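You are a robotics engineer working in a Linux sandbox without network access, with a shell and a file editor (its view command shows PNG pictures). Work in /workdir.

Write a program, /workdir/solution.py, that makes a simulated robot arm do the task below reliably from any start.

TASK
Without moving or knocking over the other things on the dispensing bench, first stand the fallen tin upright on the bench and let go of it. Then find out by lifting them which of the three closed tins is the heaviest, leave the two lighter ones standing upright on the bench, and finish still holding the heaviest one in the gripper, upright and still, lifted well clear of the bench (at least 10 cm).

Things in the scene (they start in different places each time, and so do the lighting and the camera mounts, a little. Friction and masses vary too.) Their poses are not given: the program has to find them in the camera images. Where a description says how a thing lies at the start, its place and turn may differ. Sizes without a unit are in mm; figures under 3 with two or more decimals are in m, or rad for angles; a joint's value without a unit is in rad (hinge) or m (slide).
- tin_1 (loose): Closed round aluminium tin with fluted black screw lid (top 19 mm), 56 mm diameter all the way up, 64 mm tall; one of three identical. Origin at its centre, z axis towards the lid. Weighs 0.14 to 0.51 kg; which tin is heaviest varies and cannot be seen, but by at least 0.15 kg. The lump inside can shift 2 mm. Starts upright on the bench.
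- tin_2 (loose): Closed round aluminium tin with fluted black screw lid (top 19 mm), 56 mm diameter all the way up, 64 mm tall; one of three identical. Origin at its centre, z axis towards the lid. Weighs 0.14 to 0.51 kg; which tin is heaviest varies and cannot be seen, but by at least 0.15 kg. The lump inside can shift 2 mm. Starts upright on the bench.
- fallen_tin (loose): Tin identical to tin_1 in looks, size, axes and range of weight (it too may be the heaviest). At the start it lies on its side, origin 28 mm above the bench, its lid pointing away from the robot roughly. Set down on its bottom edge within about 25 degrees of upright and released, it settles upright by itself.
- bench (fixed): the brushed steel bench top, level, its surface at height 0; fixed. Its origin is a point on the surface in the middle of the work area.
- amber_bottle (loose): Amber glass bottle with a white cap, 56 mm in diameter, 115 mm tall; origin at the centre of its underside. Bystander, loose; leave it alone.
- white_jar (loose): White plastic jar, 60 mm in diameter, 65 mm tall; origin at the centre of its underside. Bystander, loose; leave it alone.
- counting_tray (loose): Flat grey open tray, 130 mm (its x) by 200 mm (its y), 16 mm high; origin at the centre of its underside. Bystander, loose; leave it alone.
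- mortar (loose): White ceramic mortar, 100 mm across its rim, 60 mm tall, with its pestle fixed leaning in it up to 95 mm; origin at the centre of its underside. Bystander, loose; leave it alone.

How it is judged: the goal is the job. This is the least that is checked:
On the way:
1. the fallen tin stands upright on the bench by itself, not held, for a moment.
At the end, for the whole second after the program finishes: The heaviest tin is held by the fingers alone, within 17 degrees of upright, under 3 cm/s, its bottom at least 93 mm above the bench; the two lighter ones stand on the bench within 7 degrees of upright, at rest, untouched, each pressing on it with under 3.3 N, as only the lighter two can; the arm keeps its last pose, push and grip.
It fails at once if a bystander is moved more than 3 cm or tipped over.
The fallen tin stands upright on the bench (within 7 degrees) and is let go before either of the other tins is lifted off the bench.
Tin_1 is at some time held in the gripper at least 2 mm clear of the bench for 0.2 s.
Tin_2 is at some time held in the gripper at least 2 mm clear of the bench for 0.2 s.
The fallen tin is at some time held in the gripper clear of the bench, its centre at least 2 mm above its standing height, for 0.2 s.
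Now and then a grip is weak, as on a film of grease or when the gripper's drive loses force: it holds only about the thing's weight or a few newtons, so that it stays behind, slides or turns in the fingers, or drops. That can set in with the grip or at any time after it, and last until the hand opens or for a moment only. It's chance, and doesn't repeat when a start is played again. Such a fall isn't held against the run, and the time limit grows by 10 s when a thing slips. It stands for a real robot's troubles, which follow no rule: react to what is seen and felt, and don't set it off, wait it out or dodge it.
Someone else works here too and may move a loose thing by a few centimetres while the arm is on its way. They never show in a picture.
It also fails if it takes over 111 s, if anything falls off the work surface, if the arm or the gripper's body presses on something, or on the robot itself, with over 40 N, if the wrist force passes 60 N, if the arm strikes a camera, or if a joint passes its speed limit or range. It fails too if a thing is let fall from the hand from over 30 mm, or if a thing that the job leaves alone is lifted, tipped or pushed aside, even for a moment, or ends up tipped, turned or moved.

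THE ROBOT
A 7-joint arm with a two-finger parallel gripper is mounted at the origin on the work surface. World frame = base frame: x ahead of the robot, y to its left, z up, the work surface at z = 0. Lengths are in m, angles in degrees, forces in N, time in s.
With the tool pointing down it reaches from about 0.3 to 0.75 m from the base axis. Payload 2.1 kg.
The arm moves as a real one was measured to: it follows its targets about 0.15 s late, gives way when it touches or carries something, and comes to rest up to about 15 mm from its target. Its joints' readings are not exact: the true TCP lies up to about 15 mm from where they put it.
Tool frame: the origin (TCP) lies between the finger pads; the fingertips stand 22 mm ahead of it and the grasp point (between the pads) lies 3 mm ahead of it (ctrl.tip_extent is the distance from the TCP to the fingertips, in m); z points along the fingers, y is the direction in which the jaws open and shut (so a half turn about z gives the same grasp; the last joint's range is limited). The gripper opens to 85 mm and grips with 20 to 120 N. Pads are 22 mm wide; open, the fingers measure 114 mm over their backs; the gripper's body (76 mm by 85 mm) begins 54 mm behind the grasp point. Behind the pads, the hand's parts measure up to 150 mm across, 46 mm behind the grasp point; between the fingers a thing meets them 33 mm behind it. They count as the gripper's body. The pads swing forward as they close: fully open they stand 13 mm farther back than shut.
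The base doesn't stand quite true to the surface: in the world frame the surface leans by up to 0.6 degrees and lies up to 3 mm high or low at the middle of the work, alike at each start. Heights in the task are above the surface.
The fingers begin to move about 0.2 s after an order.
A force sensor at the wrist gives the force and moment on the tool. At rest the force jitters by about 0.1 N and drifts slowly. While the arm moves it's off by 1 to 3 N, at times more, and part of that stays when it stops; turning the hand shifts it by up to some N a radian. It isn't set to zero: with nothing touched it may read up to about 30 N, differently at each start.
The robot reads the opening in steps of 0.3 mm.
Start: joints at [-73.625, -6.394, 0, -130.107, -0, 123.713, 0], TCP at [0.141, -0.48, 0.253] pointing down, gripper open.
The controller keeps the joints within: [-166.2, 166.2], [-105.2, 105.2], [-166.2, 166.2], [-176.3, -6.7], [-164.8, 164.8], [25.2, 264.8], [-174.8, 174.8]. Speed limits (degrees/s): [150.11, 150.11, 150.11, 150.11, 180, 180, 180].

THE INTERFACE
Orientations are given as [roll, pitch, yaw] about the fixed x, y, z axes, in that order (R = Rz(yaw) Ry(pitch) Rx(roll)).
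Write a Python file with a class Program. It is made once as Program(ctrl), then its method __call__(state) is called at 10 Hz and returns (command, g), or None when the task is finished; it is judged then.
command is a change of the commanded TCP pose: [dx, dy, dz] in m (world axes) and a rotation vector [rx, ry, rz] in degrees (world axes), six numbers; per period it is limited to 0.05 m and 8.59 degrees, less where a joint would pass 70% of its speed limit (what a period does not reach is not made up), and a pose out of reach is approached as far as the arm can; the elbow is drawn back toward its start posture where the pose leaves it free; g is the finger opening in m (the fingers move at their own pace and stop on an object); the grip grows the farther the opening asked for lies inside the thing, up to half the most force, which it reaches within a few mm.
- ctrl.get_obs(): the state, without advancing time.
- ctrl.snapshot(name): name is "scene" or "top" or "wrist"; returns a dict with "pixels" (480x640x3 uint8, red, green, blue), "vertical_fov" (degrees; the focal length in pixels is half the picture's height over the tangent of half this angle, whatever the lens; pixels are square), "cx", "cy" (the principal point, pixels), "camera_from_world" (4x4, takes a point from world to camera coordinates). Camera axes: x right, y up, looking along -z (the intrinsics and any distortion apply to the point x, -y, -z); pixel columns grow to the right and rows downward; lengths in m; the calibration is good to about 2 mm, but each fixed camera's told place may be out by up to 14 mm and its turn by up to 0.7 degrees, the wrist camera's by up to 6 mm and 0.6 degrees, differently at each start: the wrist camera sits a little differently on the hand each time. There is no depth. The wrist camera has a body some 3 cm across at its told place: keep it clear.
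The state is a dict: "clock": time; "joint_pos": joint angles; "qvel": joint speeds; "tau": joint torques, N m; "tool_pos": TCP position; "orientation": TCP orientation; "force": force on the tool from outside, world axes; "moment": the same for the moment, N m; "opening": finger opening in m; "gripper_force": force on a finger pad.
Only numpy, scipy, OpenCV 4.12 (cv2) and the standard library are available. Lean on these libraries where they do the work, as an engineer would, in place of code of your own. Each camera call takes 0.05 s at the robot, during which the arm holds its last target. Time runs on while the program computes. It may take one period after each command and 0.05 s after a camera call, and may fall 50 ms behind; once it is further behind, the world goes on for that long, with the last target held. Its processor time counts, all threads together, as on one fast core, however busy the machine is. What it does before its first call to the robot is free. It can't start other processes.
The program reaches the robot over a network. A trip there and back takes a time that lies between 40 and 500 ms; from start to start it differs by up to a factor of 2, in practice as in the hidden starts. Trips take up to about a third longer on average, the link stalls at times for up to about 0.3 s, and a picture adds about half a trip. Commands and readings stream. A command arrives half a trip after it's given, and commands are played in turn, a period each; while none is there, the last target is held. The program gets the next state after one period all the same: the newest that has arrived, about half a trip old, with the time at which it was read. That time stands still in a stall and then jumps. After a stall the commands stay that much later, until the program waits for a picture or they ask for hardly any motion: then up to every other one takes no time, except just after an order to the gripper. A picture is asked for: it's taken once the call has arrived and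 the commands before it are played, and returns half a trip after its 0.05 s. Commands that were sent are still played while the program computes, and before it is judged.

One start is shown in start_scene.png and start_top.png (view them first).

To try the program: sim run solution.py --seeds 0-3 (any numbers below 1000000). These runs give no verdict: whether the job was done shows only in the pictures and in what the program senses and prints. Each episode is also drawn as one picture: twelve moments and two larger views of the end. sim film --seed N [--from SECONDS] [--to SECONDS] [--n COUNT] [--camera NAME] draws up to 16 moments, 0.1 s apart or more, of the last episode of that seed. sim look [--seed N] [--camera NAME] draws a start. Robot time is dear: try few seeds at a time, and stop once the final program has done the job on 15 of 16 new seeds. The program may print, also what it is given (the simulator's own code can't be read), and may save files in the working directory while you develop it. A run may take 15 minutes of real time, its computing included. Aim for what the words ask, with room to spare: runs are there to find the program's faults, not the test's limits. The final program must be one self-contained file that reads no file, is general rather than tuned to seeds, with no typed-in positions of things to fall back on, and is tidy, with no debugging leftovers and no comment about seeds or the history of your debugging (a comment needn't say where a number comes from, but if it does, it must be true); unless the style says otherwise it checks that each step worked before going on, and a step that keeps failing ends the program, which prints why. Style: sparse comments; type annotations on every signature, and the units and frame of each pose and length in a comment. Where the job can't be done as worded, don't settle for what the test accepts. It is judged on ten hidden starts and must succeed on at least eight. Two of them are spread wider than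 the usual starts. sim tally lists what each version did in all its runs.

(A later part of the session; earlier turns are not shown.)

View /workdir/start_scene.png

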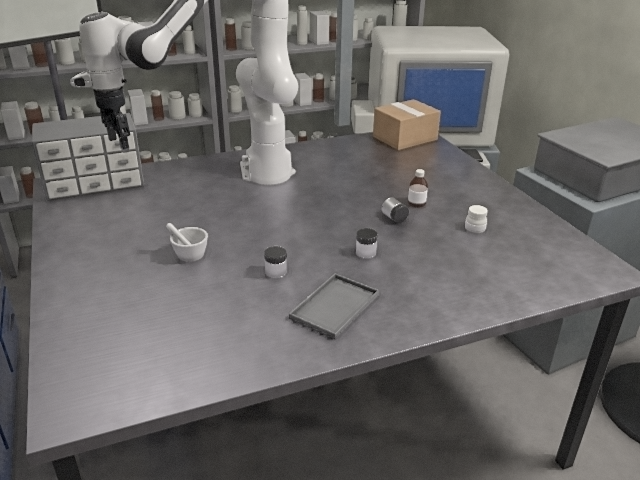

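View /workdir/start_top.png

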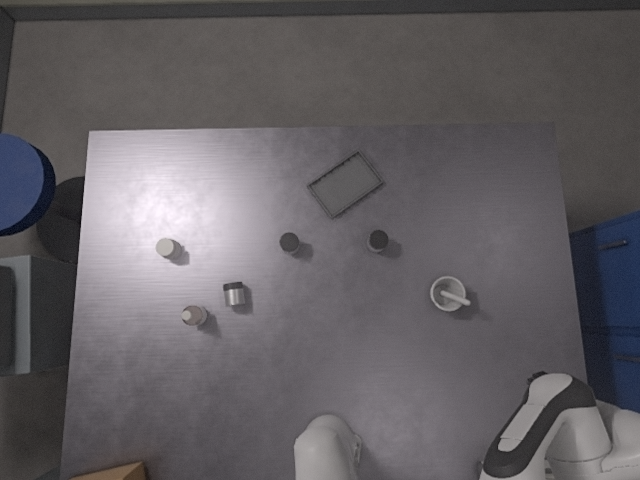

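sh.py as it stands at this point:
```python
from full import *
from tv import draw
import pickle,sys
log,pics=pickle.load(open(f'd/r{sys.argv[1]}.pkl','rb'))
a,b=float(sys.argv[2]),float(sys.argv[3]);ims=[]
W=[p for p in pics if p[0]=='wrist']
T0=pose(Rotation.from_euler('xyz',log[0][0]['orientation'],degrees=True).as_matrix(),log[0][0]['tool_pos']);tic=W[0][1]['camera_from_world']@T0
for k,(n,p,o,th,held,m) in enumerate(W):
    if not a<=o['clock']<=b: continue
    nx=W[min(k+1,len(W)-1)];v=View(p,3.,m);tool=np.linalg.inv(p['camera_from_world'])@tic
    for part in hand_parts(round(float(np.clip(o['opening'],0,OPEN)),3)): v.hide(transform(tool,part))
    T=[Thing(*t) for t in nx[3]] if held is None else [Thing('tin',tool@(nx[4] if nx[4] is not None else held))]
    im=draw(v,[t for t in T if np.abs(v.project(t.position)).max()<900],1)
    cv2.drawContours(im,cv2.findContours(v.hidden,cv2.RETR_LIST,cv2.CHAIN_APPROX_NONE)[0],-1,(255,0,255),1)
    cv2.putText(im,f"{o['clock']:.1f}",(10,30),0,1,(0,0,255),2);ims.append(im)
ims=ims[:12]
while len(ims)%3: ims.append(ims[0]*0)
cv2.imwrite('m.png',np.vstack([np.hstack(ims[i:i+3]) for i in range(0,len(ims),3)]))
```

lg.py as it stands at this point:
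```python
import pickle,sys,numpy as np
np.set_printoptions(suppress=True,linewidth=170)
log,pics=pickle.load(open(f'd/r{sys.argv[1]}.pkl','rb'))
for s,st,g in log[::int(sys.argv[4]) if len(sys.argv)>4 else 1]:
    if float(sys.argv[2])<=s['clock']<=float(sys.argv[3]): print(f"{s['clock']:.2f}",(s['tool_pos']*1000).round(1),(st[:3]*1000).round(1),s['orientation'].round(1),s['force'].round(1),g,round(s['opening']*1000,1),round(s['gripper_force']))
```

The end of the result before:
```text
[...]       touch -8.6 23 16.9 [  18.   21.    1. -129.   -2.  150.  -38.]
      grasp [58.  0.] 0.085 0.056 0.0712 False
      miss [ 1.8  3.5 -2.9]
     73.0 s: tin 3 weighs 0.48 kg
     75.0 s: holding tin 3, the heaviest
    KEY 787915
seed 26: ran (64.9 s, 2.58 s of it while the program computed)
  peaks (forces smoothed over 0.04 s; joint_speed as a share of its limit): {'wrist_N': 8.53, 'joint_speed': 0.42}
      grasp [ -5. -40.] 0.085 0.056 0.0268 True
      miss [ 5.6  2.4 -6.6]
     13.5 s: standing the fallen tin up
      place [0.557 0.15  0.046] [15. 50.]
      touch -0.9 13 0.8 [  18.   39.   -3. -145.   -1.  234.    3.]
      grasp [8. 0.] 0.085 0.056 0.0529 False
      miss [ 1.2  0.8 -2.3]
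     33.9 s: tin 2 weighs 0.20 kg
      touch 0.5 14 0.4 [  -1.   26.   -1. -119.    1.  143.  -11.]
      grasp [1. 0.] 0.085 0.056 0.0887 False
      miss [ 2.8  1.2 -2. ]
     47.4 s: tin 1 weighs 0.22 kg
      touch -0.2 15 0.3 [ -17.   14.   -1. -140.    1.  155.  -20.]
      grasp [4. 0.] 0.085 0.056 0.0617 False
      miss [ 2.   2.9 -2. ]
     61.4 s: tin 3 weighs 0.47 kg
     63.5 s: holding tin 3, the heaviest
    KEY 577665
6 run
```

```bash
cd /workdir; python3 sh.py 13 72 92; cp m.png m2.png; python3 sh.py 25 57 62; cp m.png m3.png; python3 sh.py 24 10 27; python3 lg.py 24 10.5 14.5 2; echo; python3 lg.py 24 22 26; echo;  python3 - <<'E'
import pickle,numpy as np
np.set_printoptions(suppress=True,linewidth=170)
log,pics=pickle.load(open('d/r24.pkl','rb'))
for s,st,g in log[::3]:
    if 38<s['clock']<52: print(round(s['clock'],1),(1000*(s['tool_pos']-st[:3])).round(),np.degrees(st[3:]).round(),s['joint_pos'].round(),np.abs(s['qvel']).max().round())
E
python3 lg.py 13 82 94 2; grep -A14 -B12 "60.1 s: the tin sl" last.log
```

View /workdir/m2.png

View /workdir/m3.png

```text
10.62 [522.5 -35.6  39.2] [521.4 -35.6  40.4] [178.9  40.  -27.4] [-0.8 -1.8  2.6] 0.036 85.1 0
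10.82 [522.5 -35.6  39.2] [521.4 -35.6  40.4] [178.9  40.  -27.4] [-0.9 -1.8  2.4] 0.036 85.1 0
11.02 [522.5 -35.6  39.1] [521.4 -35.6  40.4] [178.9  40.  -27.4] [-0.8 -1.8  2.6] 0.036 68.1 0
11.22 [523.6 -35.9  39.5] [521.4 -35.6  41.8] [179.   39.8 -27.4] [-0.7 -1.9  3.8] 0.036 54.6 66
11.72 [523.5 -35.8  39.2] [521.4 -35.6  50.8] [178.9  39.8 -27.4] [-0.4 -1.8  2.9] 0.036 55.9 5
11.93 [523.5 -35.8  39.2] [521.4 -35.6  63.7] [178.9  39.8 -27.4] [-0.5 -2.   2.8] 0.036 55.9 5
12.12 [524.1 -36.   40.4] [521.4 -35.6  75.4] [179.   39.7 -27.4] [-1.6 -2.3  1.1] 0.036 55.9 5
12.31 [525.1 -36.6  50.7] [521.4 -35.6  80.4] [179.1  39.3 -27.3] [-1.1 -1.6  2.2] 0.036 55.9 3
12.53 [523.7 -36.1  70.1] [521.4 -35.6  80.4] [179.2  39.4 -27.1] [-0.6 -2.5  7.3] 0.036 39.3 4
12.72 [521.2 -35.6  75.6] [521.4 -35.6  80.4] [179.2  39.4 -27.1] [-0.8 -1.7  2.7] 0.036 35.9 0
13.23 [519.  -35.2  74.3] [521.4 -35.6  80.4] [179.1  39.7 -27.2] [-0.4 -1.9  2.4] 0.036 35.9 0
13.44 [519.  -35.2  74.3] [521.4 -35.6  80.4] [179.1  39.7 -27.2] [-0.4 -1.8  2.5] 0.085 35.9 0
13.64 [519.  -35.2  74.3] [521.4 -35.6  80.4] [179.1  39.7 -27.2] [-0.5 -1.7  2.4] 0.085 35.9 0
13.84 [519.  -35.2  74.3] [521.4 -35.6  80.4] [179.1  39.7 -27.2] [-0.8 -2.   2.3] 0.085 40.7 0
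14.03 [519.  -35.3  74.3] [521.4 -35.6  80.4] [179.1  39.7 -27.2] [-0.7 -1.9  2.5] 0.085 68.5 0
14.23 [519.  -35.3  74.3] [521.4 -35.6  84.6] [179.1  39.7 -27.2] [-0.6 -1.8  2.3] 0.085 85.1 0
14.43 [519.  -35.3  74.3] [521.4 -35.6 110. ] [179.1  39.7 -27.3] [-0.6 -1.8  2.3] 0.085 85.1 0

22.12 [515.6 -35.   46.7] [522.1 -36.2  41.2] [178.3  40.1 -27.7] [-0.7 -1.8  2.3] 0.085 85.1 0
22.22 [515.7 -35.   46.7] [522.4 -36.   41.3] [178.3  40.1 -27.7] [-0.5 -1.4  2.4] 0.085 85.1 0
22.32 [515.8 -35.   46.7] [522.4 -36.   41.3] [178.3  40.1 -27.6] [-0.7 -1.6  2.6] 0.085 85.1 0
22.43 [516.7 -35.1  46.2] [522.4 -36.   41.3] [178.3  40.  -27.6] [-1.  -1.2  2.1] 0.085 85.1 0
22.52 [519.1 -35.3  44.5] [522.4 -36.   41.3] [178.4  39.9 -27.6] [-0.7 -1.7  2.2] 0.085 85.1 0
22.61 [521.1 -35.5  42.5] [522.4 -36.   41.3] [178.5  39.9 -27.6] [-0.4 -1.8  2.2] 0.085 85.1 0
22.72 [522.6 -35.6  40.2] [522.4 -36.   41.3] [178.5  39.9 -27.5] [-0.4 -1.5  2.2] 0.085 85.1 0
22.82 [523.2 -35.6  39.4] [522.4 -36.   41.3] [178.5  39.9 -27.5] [-0.7 -1.5  1.9] 0.085 85.1 0
22.92 [523.7 -35.6  39.5] [522.4 -36.   41.3] [178.6  39.8 -27.5] [-0.4 -1.8  2.3] 0.085 85.1 0
23.02 [524.  -35.6  39.7] [522.4 -36.   41.3] [178.6  39.8 -27.5] [-0.6 -1.5  2.4] 0.085 85.1 0
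23.12 [524.  -35.6  39.8] [522.4 -36.   41.3] [178.6  39.8 -27.5] [-0.6 -1.6  2.4] 0.036 85.1 0
23.23 [524.  -35.6  39.8] [522.4 -36.   41.3] [178.6  39.8 -27.5] [-0.6 -1.5  2.4] 0.036 85.1 0
23.32 [524.  -35.5  39.8] [522.4 -36.   41.3] [178.7  39.8 -27.5] [-0.8 -1.7  2.4] 0.036 85.1 0
23.43 [524.1 -35.5  39.8] [522.4 -36.   41.3] [178.7  39.8 -27.5] [-0.8 -1.6  2.4] 0.036 85.1 0
23.51 [524.1 -35.5  39.8] [522.4 -36.   41.3] [178.7  39.8 -27.5] [-0.7 -1.4  2.4] 0.036 83.7 0
23.62 [524.1 -35.5  39.8] [522.4 -36.   41.3] [178.7  39.8 -27.5] [-0.6 -1.5  2.5] 0.036 69.5 0
23.73 [524.2 -35.6  40.1] [522.4 -36.   41.3] [178.7  39.8 -27.5] [-6.7  1.3  0.2] 0.036 54.6 66
23.82 [525.1 -35.8  40.2] [522.4 -36.   43. ] [178.8  39.7 -27.4] [-0.8 -1.8  3. ] 0.036 54.6 65
24.22 [525.  -35.7  40. ] [522.4 -36.   47.6] [178.8  39.7 -27.4] [-0.4 -1.8  2.1] 0.036 55.9 7
24.32 [525.  -35.7  40. ] [522.4 -36.   54. ] [178.8  39.7 -27.4] [-0.5 -1.8  2.2] 0.036 55.9 7
24.43 [524.9 -35.7  40. ] [522.4 -36.   61.3] [178.8  39.7 -27.4] [-0.5 -1.5  2.1] 0.036 55.9 7
24.52 [525.1 -35.7  40. ] [525.1 -35.7  45. ] [178.8  39.7 -27.4] [ 6.3 -6.3 27. ] 0.036 54.6 53
24.62 [525.3 -36.   40.5] [525.1 -35.7  45. ] [178.8  39.7 -27.4] [-1.1 -1.4 -2.3] 0.036 54.6 65
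24.73 [525.6 -36.1  41. ] [525.1 -35.7  45. ] [178.9  39.6 -27.4] [-0.5 -1.7 -3.2] 0.036 54.6 65
24.82 [526.1 -36.2  43.3] [525.1 -35.7  45. ] [179.   39.5 -27.4] [-0.5 -1.8 -1.9] 0.036 54.6 65
24.93 [525.5 -36.2  44.5] [525.1 -35.7  45. ] [179.   39.5 -27.4] [ 0.1 -1.9 -2.5] 0.036 54.6 65
25.02 [522.4 -35.6  42.3] [525.1 -35.7  45. ] [178.8  39.9 -27.5] [-1.  -1.9 -2.1] 0.036 54.6 65
25.12 [520.6 -35.1  40.3] [525.1 -35.7  45. ] [178.7  40.1 -27.5] [-0.9 -1.7  1.8] 0.036 54.6 65
25.22 [520.6 -35.1  40.3] [525.1 -35.7  43.2] [178.7  40.1 -27.5] [-0.4 -1.8  1.3] 0.036 54.6 65
25.62 [520.6 -35.1  40.3] [525.1 -35.7  41.4] [178.7  40.1 -27.5] [-0.3 -1.9  1.1] 0.036 54.6 65
25.73 [520.6 -35.1  40.3] [525.1 -35.7  39.6] [178.7  40.1 -27.5] [-0.2 -1.8  1.2] 0.036 54.6 65
25.82 [520.6 -35.1  40.3] [525.1 -35.7  37.8] [178.7  40.1 -27.5] [-0.4 -1.8  1.2] 0.036 54.6 65
25.92 [520.6 -35.1  40.3] [525.1 -35.7  36. ] [178.7  40.1 -27.5] [-0.4 -1.9  1.4] 0.036 54.6 65

38.0 [  3.  -0. -37.] [-26. -40.] [-12.  44.   4. -91.   8.  96.  15.] 6.0
38.3 [  5.  -1. -15.] [-26. -40.] [-13.  41.   4. -92.   8.  95.  15.] 7.0
39.0 [  1.  -1. -26.] [-26. -40.] [-13.  40.   4. -92.   8.  95.  15.] 0.0
39.3 [  2.  -1. -27.] [-26. -40.] [-13.  40.   4. -92.   8.  95.  15.] 7.0
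39.6 [ 3. -3. -0.] [-26. -36.] [-13.  37.   4. -92.   8.  92.  15.] 7.0
39.9 [ 0. -4.  2.] [-25. -29.] [-13.  36.   5. -94.   8.  92.  15.] 8.0
40.2 [ 4. -3.  3.] [-24. -19.] [-12.  32.   5. -99.   8.  98.  15.] 30.0
40.5 [ 5. -3.  3.] [-22.  -7.] [ -11.   26.    5. -108.    7.  109.   15.] 43.0
40.8 [ 4. -3.  1.] [-21.   5.] [  -9.   18.    5. -121.    5.  124.   15.] 53.0
41.1 [ 2. -3. -0.] [-19.  18.] [  -7.   11.    5. -133.    1.  141.   18.] 60.0
41.4 [-1. -5. -2.] [-18.  29.] [  -5.    6.    4. -145.  -11.  159.   28.] 70.0
41.7 [-3. -7. -0.] [-16.  39.] [  -3.    5.   -2. -150.  -44.  172.   55.] 126.0
42.0 [-8. -3.  2.] [-15.  46.] [  -1.    5.   -6. -149.  -82.  175.   91.] 125.0
42.3 [-14.  -0.   1.] [-15.  50.] [   0.    5.   -6. -146. -116.  173.  126.] 92.0
42.6 [-9.  2. 11.] [-15.  50.] [   0.    5.   -3. -146. -132.  168.  143.] 29.0
42.9 [-5.  3. 22.] [-15.  50.] [   0.    5.   -2. -146. -135.  166.  147.] 8.0
43.2 [-5.  2. 15.] [-15.  50.] [  -0.    7.   -0. -146. -138.  164.  150.] 10.0
43.8 [-1.  2. 32.] [-15.  50.] [  -2.    8.    2. -145. -139.  163.  151.] 24.0
44.1 [-0. -1. 19.] [-15.  50.] [  -3.   11.    5. -147. -148.  154.  162.] 30.0
44.4 [ 3. -0.  9.] [-15.  50.] [  -3.   14.    6. -147. -151.  149.  166.] 6.0
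44.7 [ 4. -1. 15.] [-15.  50.] [  -3.   14.    6. -148. -152.  147.  166.] 6.0
45.0 [ 3. -1. 14.] [-15.  50.] [  -4.   15.    7. -148. -152.  146.  167.] 4.0
45.3 [ 5. -1. 12.] [-15.  50.] [  -4.   15.    7. -148. -153.  145.  167.] 3.0
45.6 [ 6. -1. 12.] [-15.  50.] [  -4.   15.    8. -148. -153.  144.  168.] 1.0
45.9 [ 6. -1. 12.] [-15.  50.] [  -4.   15.    8. -148. -153.  144.  168.] 0.0
46.2 [  6.  -1. -15.] [-15.  50.] [  -4.   15.    8. -148. -153.  144.  168.] 0.0
46.5 [  7.  -1. -66.] [-15.  50.] [  -4.   15.    8. -148. -153.  144.  168.] 9.0
46.8 [ 12.   2. -61.] [-15.  50.] [  -5.    7.    8. -149. -152.  149.  167.] 37.0
47.1 [ 9.  3. -6.] [-15.  48.] [  -6.   -3.    7. -150. -147.  157.  161.] 25.0
47.4 [-2.  0.  9.] [-14.  41.] [  -5.   -6.    6. -151. -145.  160.  157.] 9.0
47.7 [-12.   0.   8.] [-13.  29.] [  -5.   -6.    3. -149. -137.  166.  147.] 67.0
48.0 [-13.   2.  10.] [-12.  17.] [  -9.   -5.    2. -147. -109.  175.  115.] 127.0
48.3 [-11.   8.   5.] [-11.   6.] [  -9.   -4.    2. -150.  -73.  176.   79.] 126.0
48.6 [-5.  6.  6.] [-10.   0.] [  -1.   -4.   -2. -150.  -34.  171.   44.] 109.0
48.9 [-5.  6. 11.] [-10.   0.] [   4.   -4.   -4. -146.  -15.  160.   27.] 29.0
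49.9 [-5.  6. 10.] [-10.   0.] [   4.   -4.   -4. -144.  -12.  156.   23.] 0.0
50.2 [-6.  5. 10.] [-10.   0.] [   4.   -4.   -4. -143.  -11.  155.   22.] 19.0
50.5 [ -5. -14.   8.] [-10.   0.] [   4.    0.   -4. -135.   -3.  142.   14.] 48.0
50.8 [ -3. -76.  -3.] [-10.   0.] [   4.    6.   -4. -128.   -0.  134.   10.] 8.0
51.1 [  3. -99.  -1.] [-11.   0.] [   6.    7.   -1. -126.    0.  133.   13.] 23.0
51.4 [  8. -57.  -1.] [-11.   0.] [  10.    9.    2. -124.    0.  133.   20.] 25.0
51.6 [ 4. -3. -1.] [-11.   0.] [  14.   10.    4. -122.    0.  132.   26.] 11.0
82.27 [506.5 221.   93.7] [500.2 219.6  97.2] [178.7   2.4  22.8] [-0.3 10.3  3.2] 0.085 85.1 0
82.47 [507.3 222.1  94. ] [500.2 219.6  94. ] [178.9   1.8  22.7] [ 0.3 10.4  3.7] 0.085 85.1 0
82.67 [502.1 221.6  94.8] [500.2 219.6  85.9] [179.6   0.6  22.8] [-0.6  9.7  3.3] 0.085 85.1 0
82.88 [499.  220.5  94.7] [500.2 219.6  75.1] [179.7   0.2  22.8] [-0.6  9.9  3. ] 0.085 85.1 0
83.08 [495.6 219.1  89.5] [500.2 219.6  63.7] [179.7   0.1  22.8] [-0.4 10.2  3.7] 0.085 85.1 0
83.27 [494.6 218.3  80.1] [500.2 219.6  54. ] [179.8   0.1  22.9] [-0.4 10.2  3. ] 0.085 85.1 0
83.47 [494.9 218.1  67. ] [500.2 219.6  48.1] [179.8   0.   22.9] [-0.1 10.9  3. ] 0.085 85.1 0
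83.66 [495.2 218.   57.8] [500.2 219.6  47.2] [179.8  -0.1  22.9] [-0.4 10.6  3.4] 0.085 85.1 0
83.87 [496.1 218.1  52.1] [500.2 219.6  47.2] [179.8  -0.2  22.9] [-0.6 10.3  2.9] 0.085 85.1 0
84.08 [497.8 218.8  51.5] [500.  220.1  47.1] [179.8  -0.3  22.9] [-0.6 10.2  3.2] 0.085 85.1 0
84.58 [497.9 218.8  51.6] [499.4 221.5  46.8] [179.8  -0.3  22.9] [-0.5 10.   3.1] 0.085 85.1 0
84.77 [497.9 218.8  50.9] [499.4 221.5  46.8] [179.8  -0.3  22.9] [-0.6 10.1  3.5] 0.085 85.1 0
84.97 [499.1 219.4  47.5] [499.4 221.5  46.8] [179.8  -0.2  22.9] [-0.6 10.4  3.3] 0.085 85.1 0
85.17 [499.8 219.7  46.5] [499.4 221.5  46.8] [179.8  -0.2  22.9] [-0.6 10.4  3.3] 0.085 85.1 0
85.36 [500.1 219.8  46.7] [499.4 221.5  46.8] [179.8  -0.3  22.9] [-0.4 10.2  3.2] 0.036 85.1 0
85.57 [500.1 219.8  46.7] [499.4 221.5  46.8] [179.8  -0.3  22.9] [-0.3 10.2  3.3] 0.036 85.1 0
85.78 [500.1 219.8  46.7] [499.4 221.5  46.8] [179.8  -0.3  22.9] [-0.5 10.1  3.2] 0.036 77.3 0
85.97 [501.1 220.4  47.8] [499.4 221.5  46.8] [179.9  -0.4  22.8] [ 1.  10.3 -0.5] 0.036 55.3 65
86.42 [501.  220.4  47. ] [499.4 221.5  51.5] [179.9  -0.4  22.8] [-0.6 10.8  3.1] 0.036 55.9 3
86.62 [501.  220.4  47. ] [499.4 221.5  61.8] [179.9  -0.4  22.8] [-0.5 10.8  3. ] 0.036 55.9 3
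86.83 [501.1 220.4  47.2] [499.4 221.5  72.2] [179.9  -0.4  22.8] [-0.8 10.9  2.5] 0.036 55.9 3
87.03 [502.8 221.1  52.5] [499.4 221.5  76.8] [179.9  -0.9  22.8] [-0.1 10.3 -2.5] 0.036 55.3 65
87.22 [503.2 221.3  59.3] [499.4 221.5  76.8] [179.9  -1.4  22.8] [-0.6  9.9 -1.7] 0.036 55.3 65
87.42 [502.4 221.4  66.1] [499.4 221.5  76.8] [179.9  -1.6  22.9] [-0.6 10.1 -1.4] 0.036 55.3 65
87.63 [500.8 220.8  66.1] [499.4 221.5  76.8] [179.9  -1.5  22.9] [-0.5 10.2 -2. ] 0.036 55.3 65
87.82 [500.6 220.7  65.9] [499.4 221.5  76.8] [179.9  -1.5  22.9] [-0.3 10.2 -1.9] 0.036 55.3 65
88.03 [500.6 220.7  65.9] [499.4 221.5  76.8] [179.9  -1.5  22.9] [-0.3 10.3 -1.8] 0.036 55.3 65
88.48 [500.6 220.7  65.9] [499.4 221.5  84. ] [179.9  -1.5  22.9] [-0.3 10.3 -1.7] 0.036 55.3 65
88.68 [500.6 220.7  66. ] [499.4 221.5 102.3] [179.9  -1.5  22.9] [-0.2 10.3 -2.1] 0.036 55.3 65
88.88 [501.4 221.   71.2] [499.4 221.5 126.7] [179.9  -1.7  22.9] [-0.9 10.4 -2.8] 0.036 55.3 65
89.08 [501.9 221.   89.9] [499.4 221.5 152.3] [179.8  -1.8  22.9] [-0.2 10.6 -2. ] 0.036 55.3 65
89.28 [501.3 220.5 115.2] [499.4 221.5 174.2] [179.8  -1.9  22.9] [-2.  10.1 -1.7] 0.036 55.3 65
89.48 [500.7 220.1 143.2] [499.4 221.5 187.5] [179.7  -1.9  22.9] [-1.1  9.5 -1.6] 0.036 55.3 65
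89.68 [500.1 219.7 165.3] [499.4 221.5 189.4] [179.7  -1.9  22.9] [-1.6 10.3 -1.2] 0.036 55.3 65
89.89 [499.2 219.3 178.4] [499.4 221.5 189.4] [179.6  -1.8  22.9] [-0.7 10.5 -1.6] 0.036 55.3 65
90.08 [498.4 219.  179.8] [499.4 221.5 189.4] [179.6  -1.7  22.9] [-0.8 10.4 -1.9] 0.036 55.3 65
90.59 [498.3 218.9 179.7] [499.4 221.5 189.4] [179.6  -1.7  22.9] [-0.4 10.2 -2.1] 0.036 55.3 65
90.80 [498.3 218.9 179.7] [499.4 221.5 189.4] [179.6  -1.7  22.9] [-0.5 10.1 -1.9] 0.036 55.3 65
91.26 [498.3 218.9 179.7] [499.4 221.5 175.4] [179.6  -1.7  22.9] [-0.4 10.1 -2. ] 0.036 55.3 65
91.46 [498.2 218.9 179.5] [499.4 221.5 161.4] [179.6  -1.7  22.9] [-0.1 10.  -1.4] 0.036 55.3 65
91.65 [495.7 217.8 169.9] [499.4 221.5 147.4] [179.6  -0.6  22.9] [-0.1 10.6 -1.6] 0.036 55.3 65
91.86 [495.3 217.8 153.6] [499.4 221.5 133.4] [179.6   0.2  22.9] [-0.7 10.6 -1.7] 0.036 55.3 65
92.06 [496.7 218.5 140. ] [499.4 221.5 119.4] [179.7   0.3  22.9] [-1.  10.  -2.1] 0.036 55.3 65
92.25 [497.8 219.1 127.3] [499.4 221.5 105.4] [179.7   0.4  22.9] [-0.2 10.  -1.5] 0.036 55.3 65
92.45 [498.6 219.6 113.4] [499.4 221.5  91.4] [179.7   0.5  22.9] [-0.9  9.5 -1.8] 0.036 55.3 65
92.65 [498.8 219.9  99.2] [499.4 221.5  83.5] [179.7   0.5  22.9] [-0.4 10.6 -1.2] 0.036 55.3 65
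92.85 [498.7 220.   85.4] [499.4 221.5  79.9] [179.8   0.5  22.9] [-1.1 10.1 -1.4] 0.036 55.3 65
93.06 [498.9 220.2  76.2] [499.4 221.5  76.3] [179.8   0.5  22.9] [-0.2 10.3 -2.1] 0.036 55.3 65
93.26 [499.3 220.4  74.2] [499.4 221.5  72.7] [179.8   0.4  22.9] [-0.2 10.3 -1.7] 0.036 55.3 65
93.46 [499.2 220.4  71.4] [499.4 221.5  69.1] [179.8   0.4  22.9] [-0.5 10.2 -1.6] 0.036 55.3 65
93.66 [499.1 220.4  67.2] [499.4 221.5  65.5] [179.8   0.4  22.9] [-0.7 10.  -1.7] 0.036 55.3 65
93.86 [499.1 220.4  63.6] [499.4 221.5  61.9] [179.8   0.4  22.9] [-0.6 10.3 -1.9] 0.036 55.3 65
      grasp [59.  0.] 0.085 0.056 0.0741 False
      fit True 0.85 0.69 59.5 [516.1 174.8  37.6] 0.0
      fit True 0.85 0.69 59.5 [516.1 174.8  37.7] 0.0
      fit True 0.82 0.5 46.0 [515.4 177.2  38.1] 0.0
      fit True 0.86 0.53 48.0 [515.3 176.6  38.1] 0.0
      miss [ 2.1  3.6 -2.6]
      held 0.87 0.14 [ 0.1  0.8 -0.9 -0.9  0.6 -0. ]
      inhand [ 0.1  0.8 -0.9] 1.1 65 55.3
      held 0.84 0.11 [-0.   0.3 -0.3 -0.1  0.  -0. ]
      held 0.81 0.11 [ 0.1  0.4 -0.5 -0.1  0.  -0. ]
      held 0.65 0.24 [ 2.9  5.8 -0.7 15.6 -9.5  0.5]
      inhand [ 2.9  5.8 -0.7] 18.2 64 55.3
     60.1 s: the tin slipped as it was lifted
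      held 0.64 0.25 [-0.1  0.4 -0.5  0.2 -0.1  0. ]
      held 0.7 0.23 [ 0.3  1.6 -1.5  2.3 -1.4  0.1]
      inhand [-0.1  0.4 -0.5] 0.3 64 55.3
      touch -8.6 23 16.9 [  18.   21.    1. -129.   -2.  150.  -38.]
      fit True 0.96 0.8 57.5 [519.3 172.8  36.1] 0.0
      fit False 0.35 0.38 55.0 [522.6 184.7  44.4] -113.6
      fit False 0.31 0.25 56.0 [517.9 179.2  48.1] -56.7
      fit False 0.31 0.29 59.0 [523.4 183.1   3.4] 163.4
      nb tin 0.57 1.0 [0.1 0.2 7.5]
      grasp [58.  0.] 0.085 0.056 0.0712 False
      fit True 0.82 0.69 61.5 [517.6 173.6  38.1] 0.0
      fit True 0.82 0.69 62.0 [517.7 173.7  38. ] 0.0
      fit True 0.82 0.52 45.0 [517.  176.1  38.3] 0.0
      fit True 0.84 0.58 43.5 [516.7 174.9  39.1] 0.0
```

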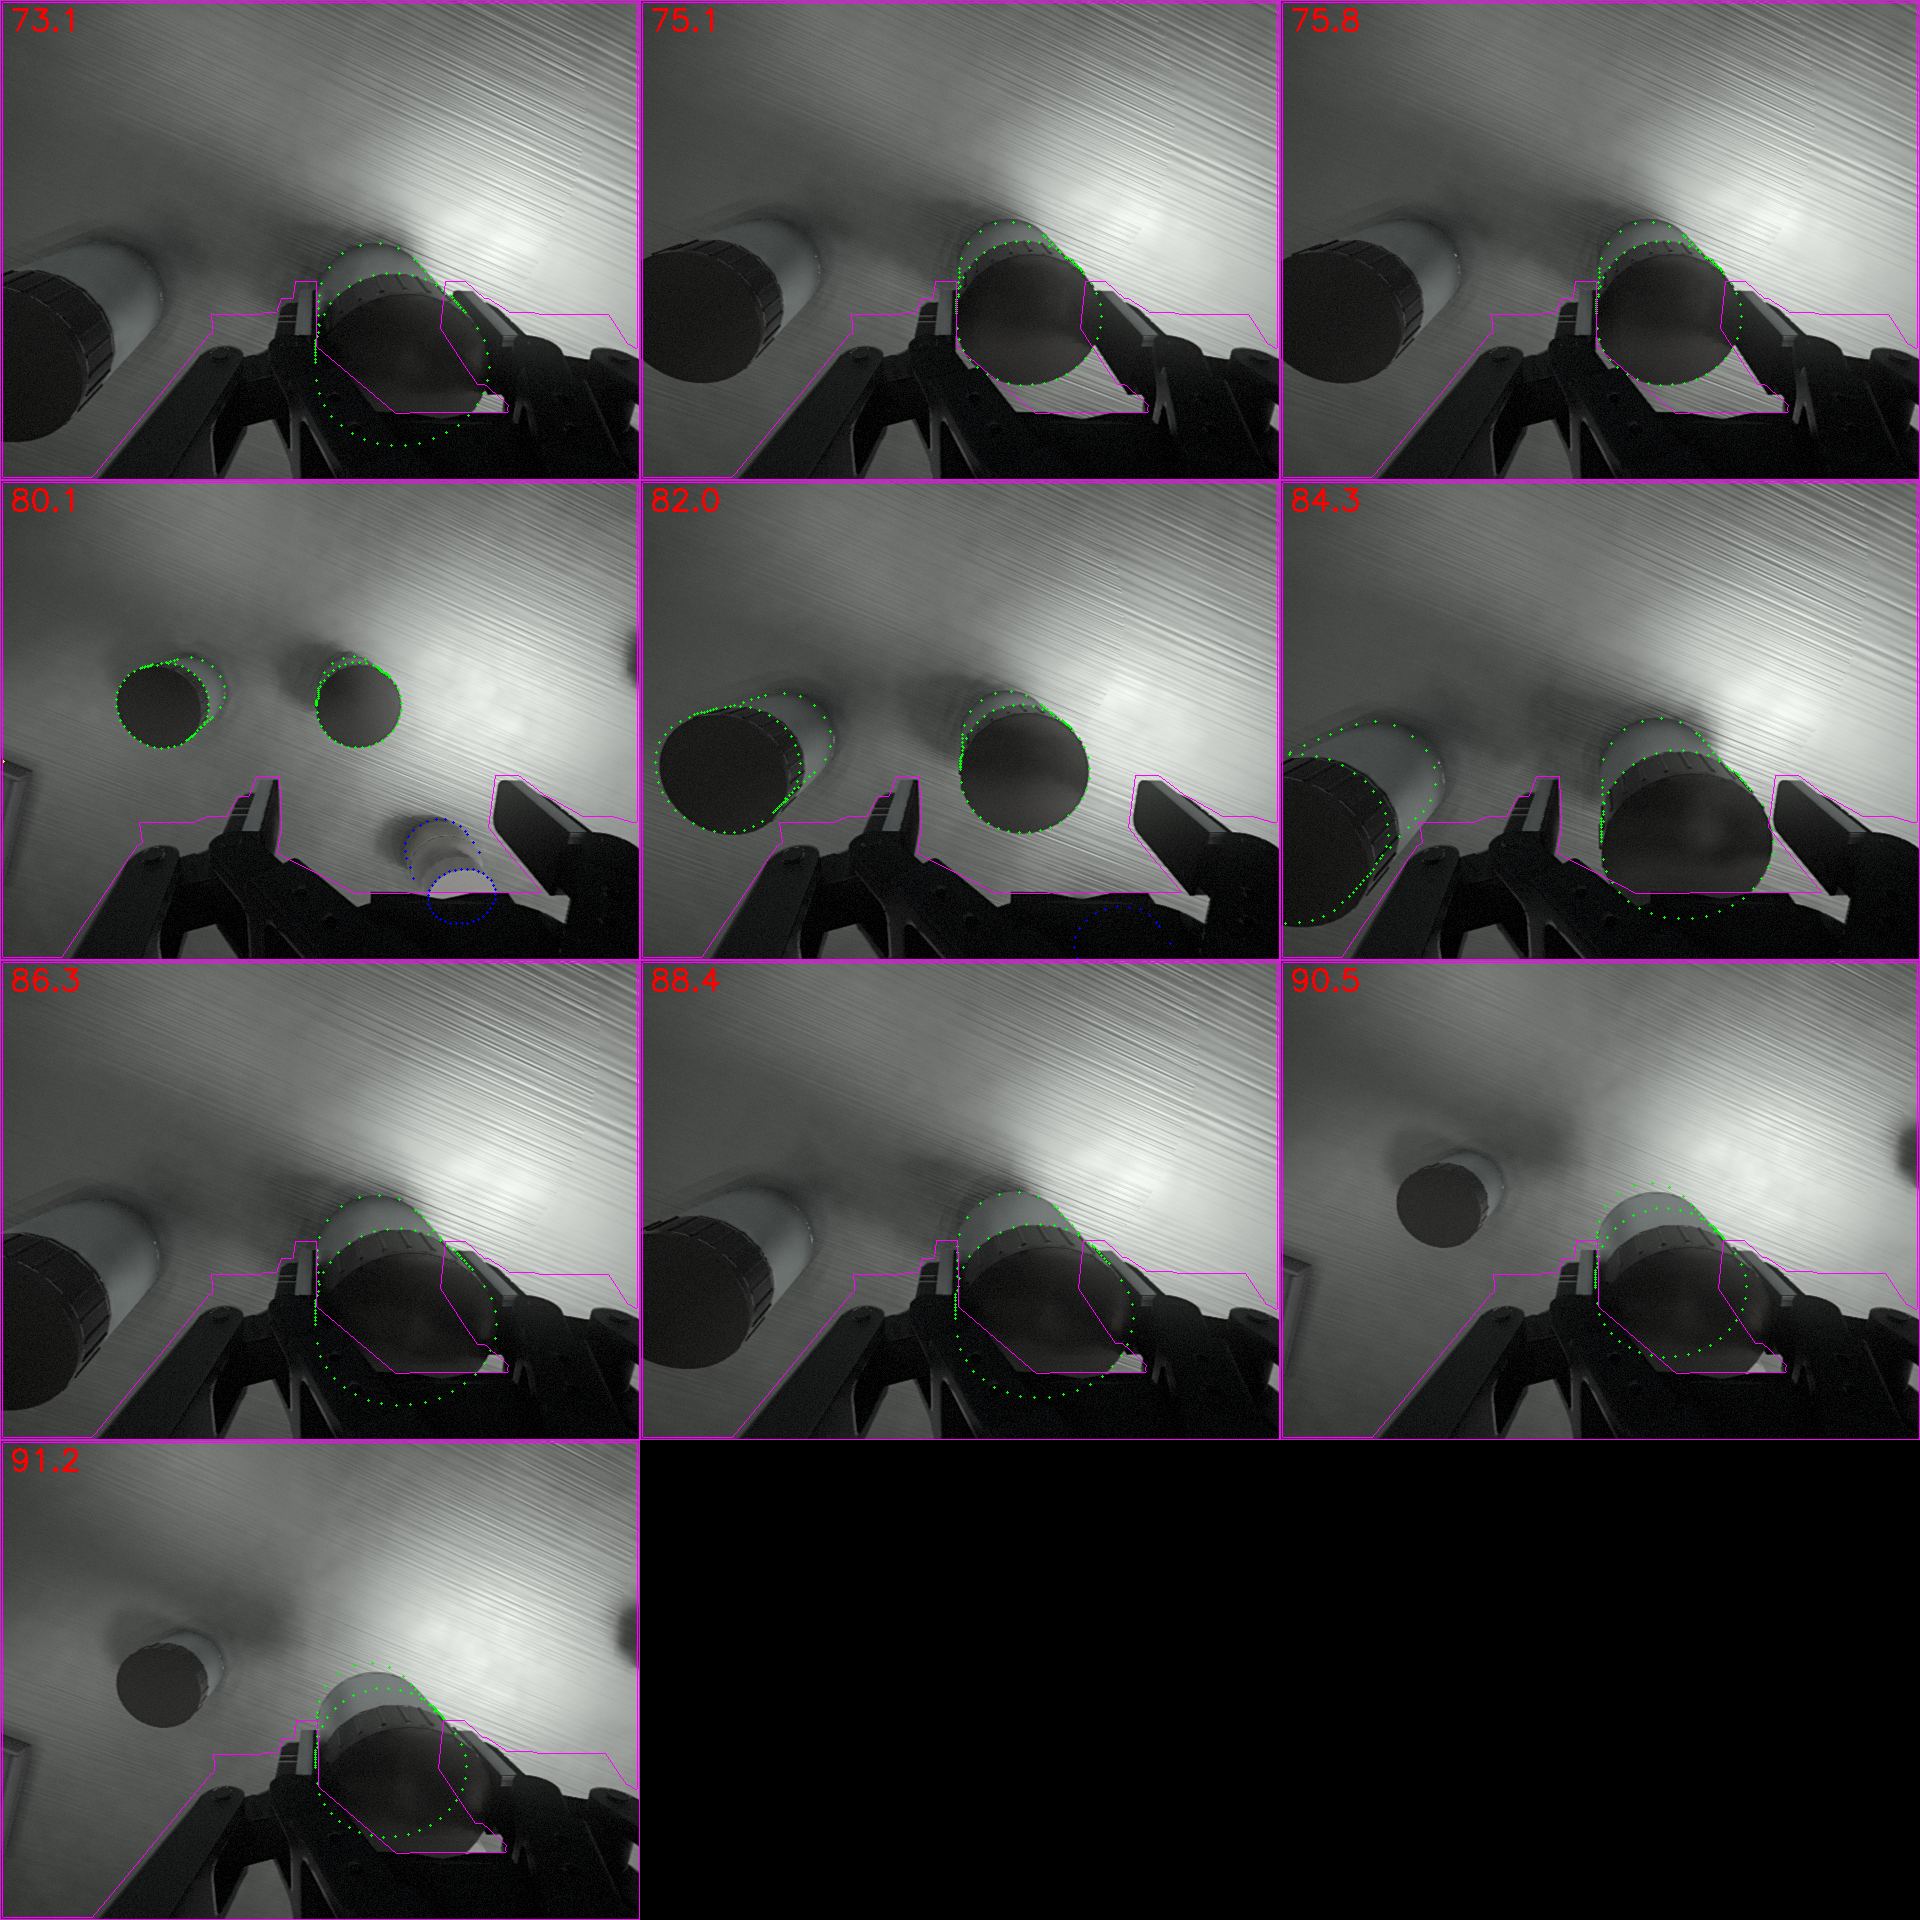

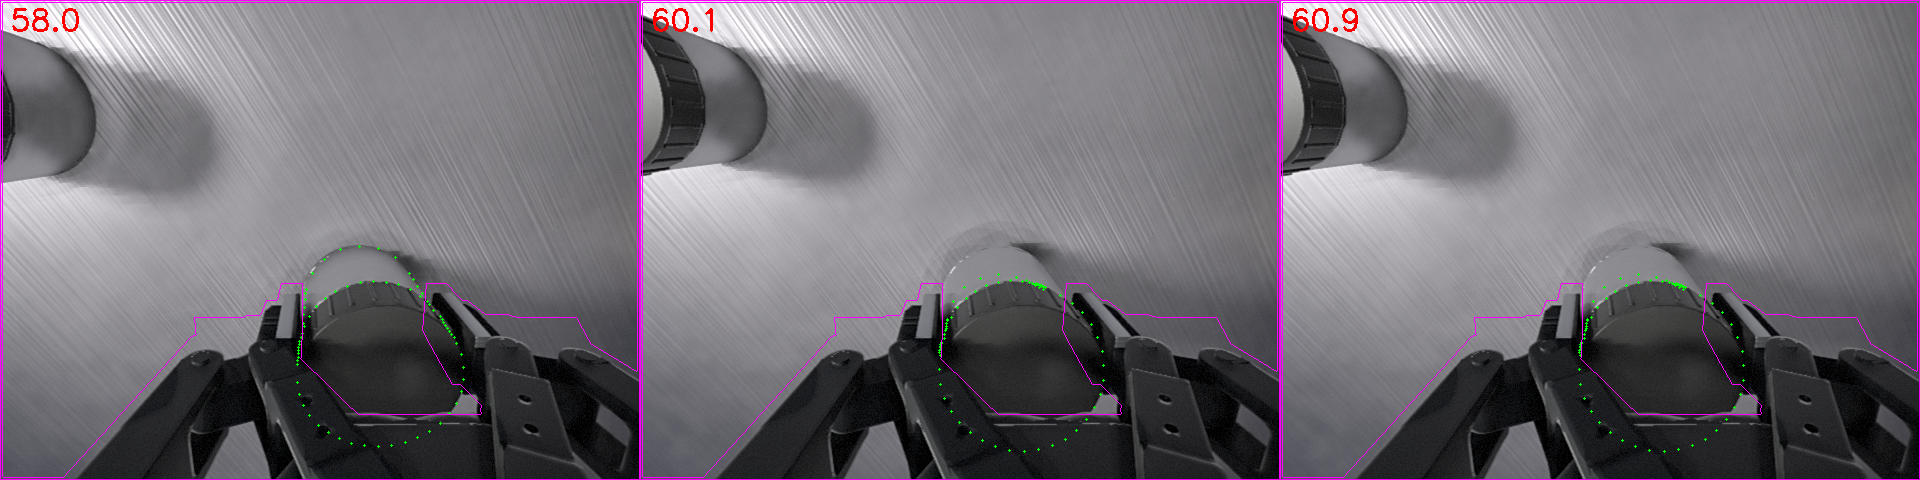

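```bash
cd /workdir; cat > ik.py <<'E'
from full import *
np.set_printoptions(suppress=True,linewidth=170)
def sim(route,q,n=30):
    mx=np.zeros(7)
    for a,b in pairwise(route):
      for st in between(a,b,np.linspace(0,1,n)):
        q0=q.copy()
        for _ in range(3):
            F=joint_frames(q);T=shifted(F[-1],F[-1,:3,2]*TOOL_LENGTH);e=difference(T,tool_pose(st))
            J=np.vstack([np.cross(F[:,:3,2],T[:3,3]-F[:,:3,3]).T,F[:,:3,2].T]);d=-.02*q[2]*np.eye(7)[2]
            q=q+d+J.T@np.linalg.solve(J@J.T+1e-4*np.eye(6),e-J@d)
        if a is route[-2]: mx=np.maximum(mx,abs(q-q0))
    return q,mx*(n-1)
for r in(.42,.5,.58,.66):
  for sw in(0,15,60,75,90,105):
    s=np.radians(sw);q=np.array([0,.25,0,-2.2,0,2.45,0.])
    q,mx=sim([np.r_[.52,0,.07,0,0],np.r_[.5,0,.08,0.1,-.7],np.r_[r,0,.07,s,np.radians(50)]],q)
    print(r,sw,np.degrees(q).round(),np.degrees(mx).round(),joint_frames(q)[5,:3,3].round(2))
E
python3 ik.py
```

```text
0.42 0 [ -19.   34.   18. -170.    4.  253.  -11.] [353. 132. 362. 135. 157. 211. 122.] [0.17 0.02 0.17]
0.42 15 [ -11.    1.    6. -162.  153.  145. -170.] [ 350.   91.  415.  199. 1090.  153. 1184.] [ 0.28 -0.02  0.3 ]
0.42 60 [ -25.    9.    6. -152.   84.  132. -155.] [ 56.  92.  82. 139. 376. 138. 400.] [ 0.31 -0.11  0.3 ]
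0.42 75 [ -26.   13.    5. -146.   67.  126. -153.] [ 55.  93.  67. 140. 315. 139. 365.] [ 0.34 -0.13  0.3 ]
0.42 90 [ -27.   17.    6. -138.   53.  119. -153.] [ 55.  94.  56. 142. 274. 140. 343.] [ 0.38 -0.15  0.3 ]
0.42 105 [ -27.   22.    7. -130.   40.  113. -154.] [ 57.  94.  51. 143. 240. 142. 331.] [ 0.42 -0.15  0.3 ]
0.5 0 [  -8.   31.    8. -159.    2.  240.   -5.] [ 70.  95.  76. 113.  41. 178.  31.] [0.25 0.01 0.17]
0.5 15 [ -63.   46.   51. -160.   -2.  231.  -47.] [413. 123. 420. 114. 248. 179. 258.] [0.25 0.   0.19]
0.5 60 [ -38.   18.   23. -140.   79.  138. -148.] [123.  80. 132. 117. 302. 131. 347.] [ 0.38 -0.11  0.29]
0.5 75 [ -37.   22.   19. -133.   62.  130. -145.] [102.  80. 101. 118. 250. 132. 314.] [ 0.41 -0.13  0.29]
0.5 90 [ -35.   27.   17. -125.   47.  121. -144.] [ 91.  81.  83. 120. 216. 134. 298.] [ 0.45 -0.15  0.29]
0.5 105 [ -33.   32.   17. -115.   35.  112. -145.] [ 87.  87.  72. 121. 194. 141. 293.] [ 0.49 -0.16  0.29]
0.58 0 [  -4.   33.    5. -147.    2.  230.   -3.] [ 27.  76.  30.  91.  18. 156.  12.] [0.33 0.01 0.17]
0.58 15 [ -47.   41.   40. -147.   -7.  222.  -33.] [215.  85. 220.  92. 108. 150. 130.] [ 0.33 -0.02  0.18]
0.58 60 [ -54.   33.   43. -128.   63.  149. -135.] [150.  67. 148.  95. 203. 126. 271.] [ 0.45 -0.11  0.28]
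0.58 75 [ -45.   34.   31. -120.   50.  134. -133.] [120.  68. 110.  96. 179. 127. 258.] [ 0.48 -0.14  0.28]
0.58 90 [ -40.   38.   26. -109.   38.  121. -133.] [105.  84.  90. 111. 161. 138. 253.] [ 0.52 -0.16  0.28]
0.58 105 [ -35.   44.   23.  -97.   28.  109. -135.] [ 97. 105.  80. 153. 148. 162. 254.] [ 0.56 -0.17  0.28]
0.66 0 [  -3.   38.    3. -132.    2.  220.   -3.] [ 12.  68.  13.  68.  10. 142.   5.] [0.41 0.   0.17]
0.66 15 [ -40.   44.   36. -132.   -6.  214.  -31.] [138.  85. 139.  69.  98. 133.  87.] [ 0.41 -0.02  0.18]
0.66 60 [ -54.   47.   48. -114.   41.  154. -116.] [136.  77. 130.  73. 132. 120. 209.] [ 0.51 -0.11  0.27]
0.66 75 [ -45.   46.   36. -104.   36.  135. -120.] [112.  79. 101. 104. 126. 123. 211.] [ 0.54 -0.14  0.27]
0.66 90 [ -38.   51.   30.  -90.   29.  118. -123.] [101. 104.  86. 158. 118. 157. 215.] [ 0.59 -0.17  0.27]
0.66 105 [ -32.   58.   27.  -73.   21.  102. -127.] [ 95. 145.  78. 241. 112. 204. 222.] [ 0.63 -0.18  0.28]
```

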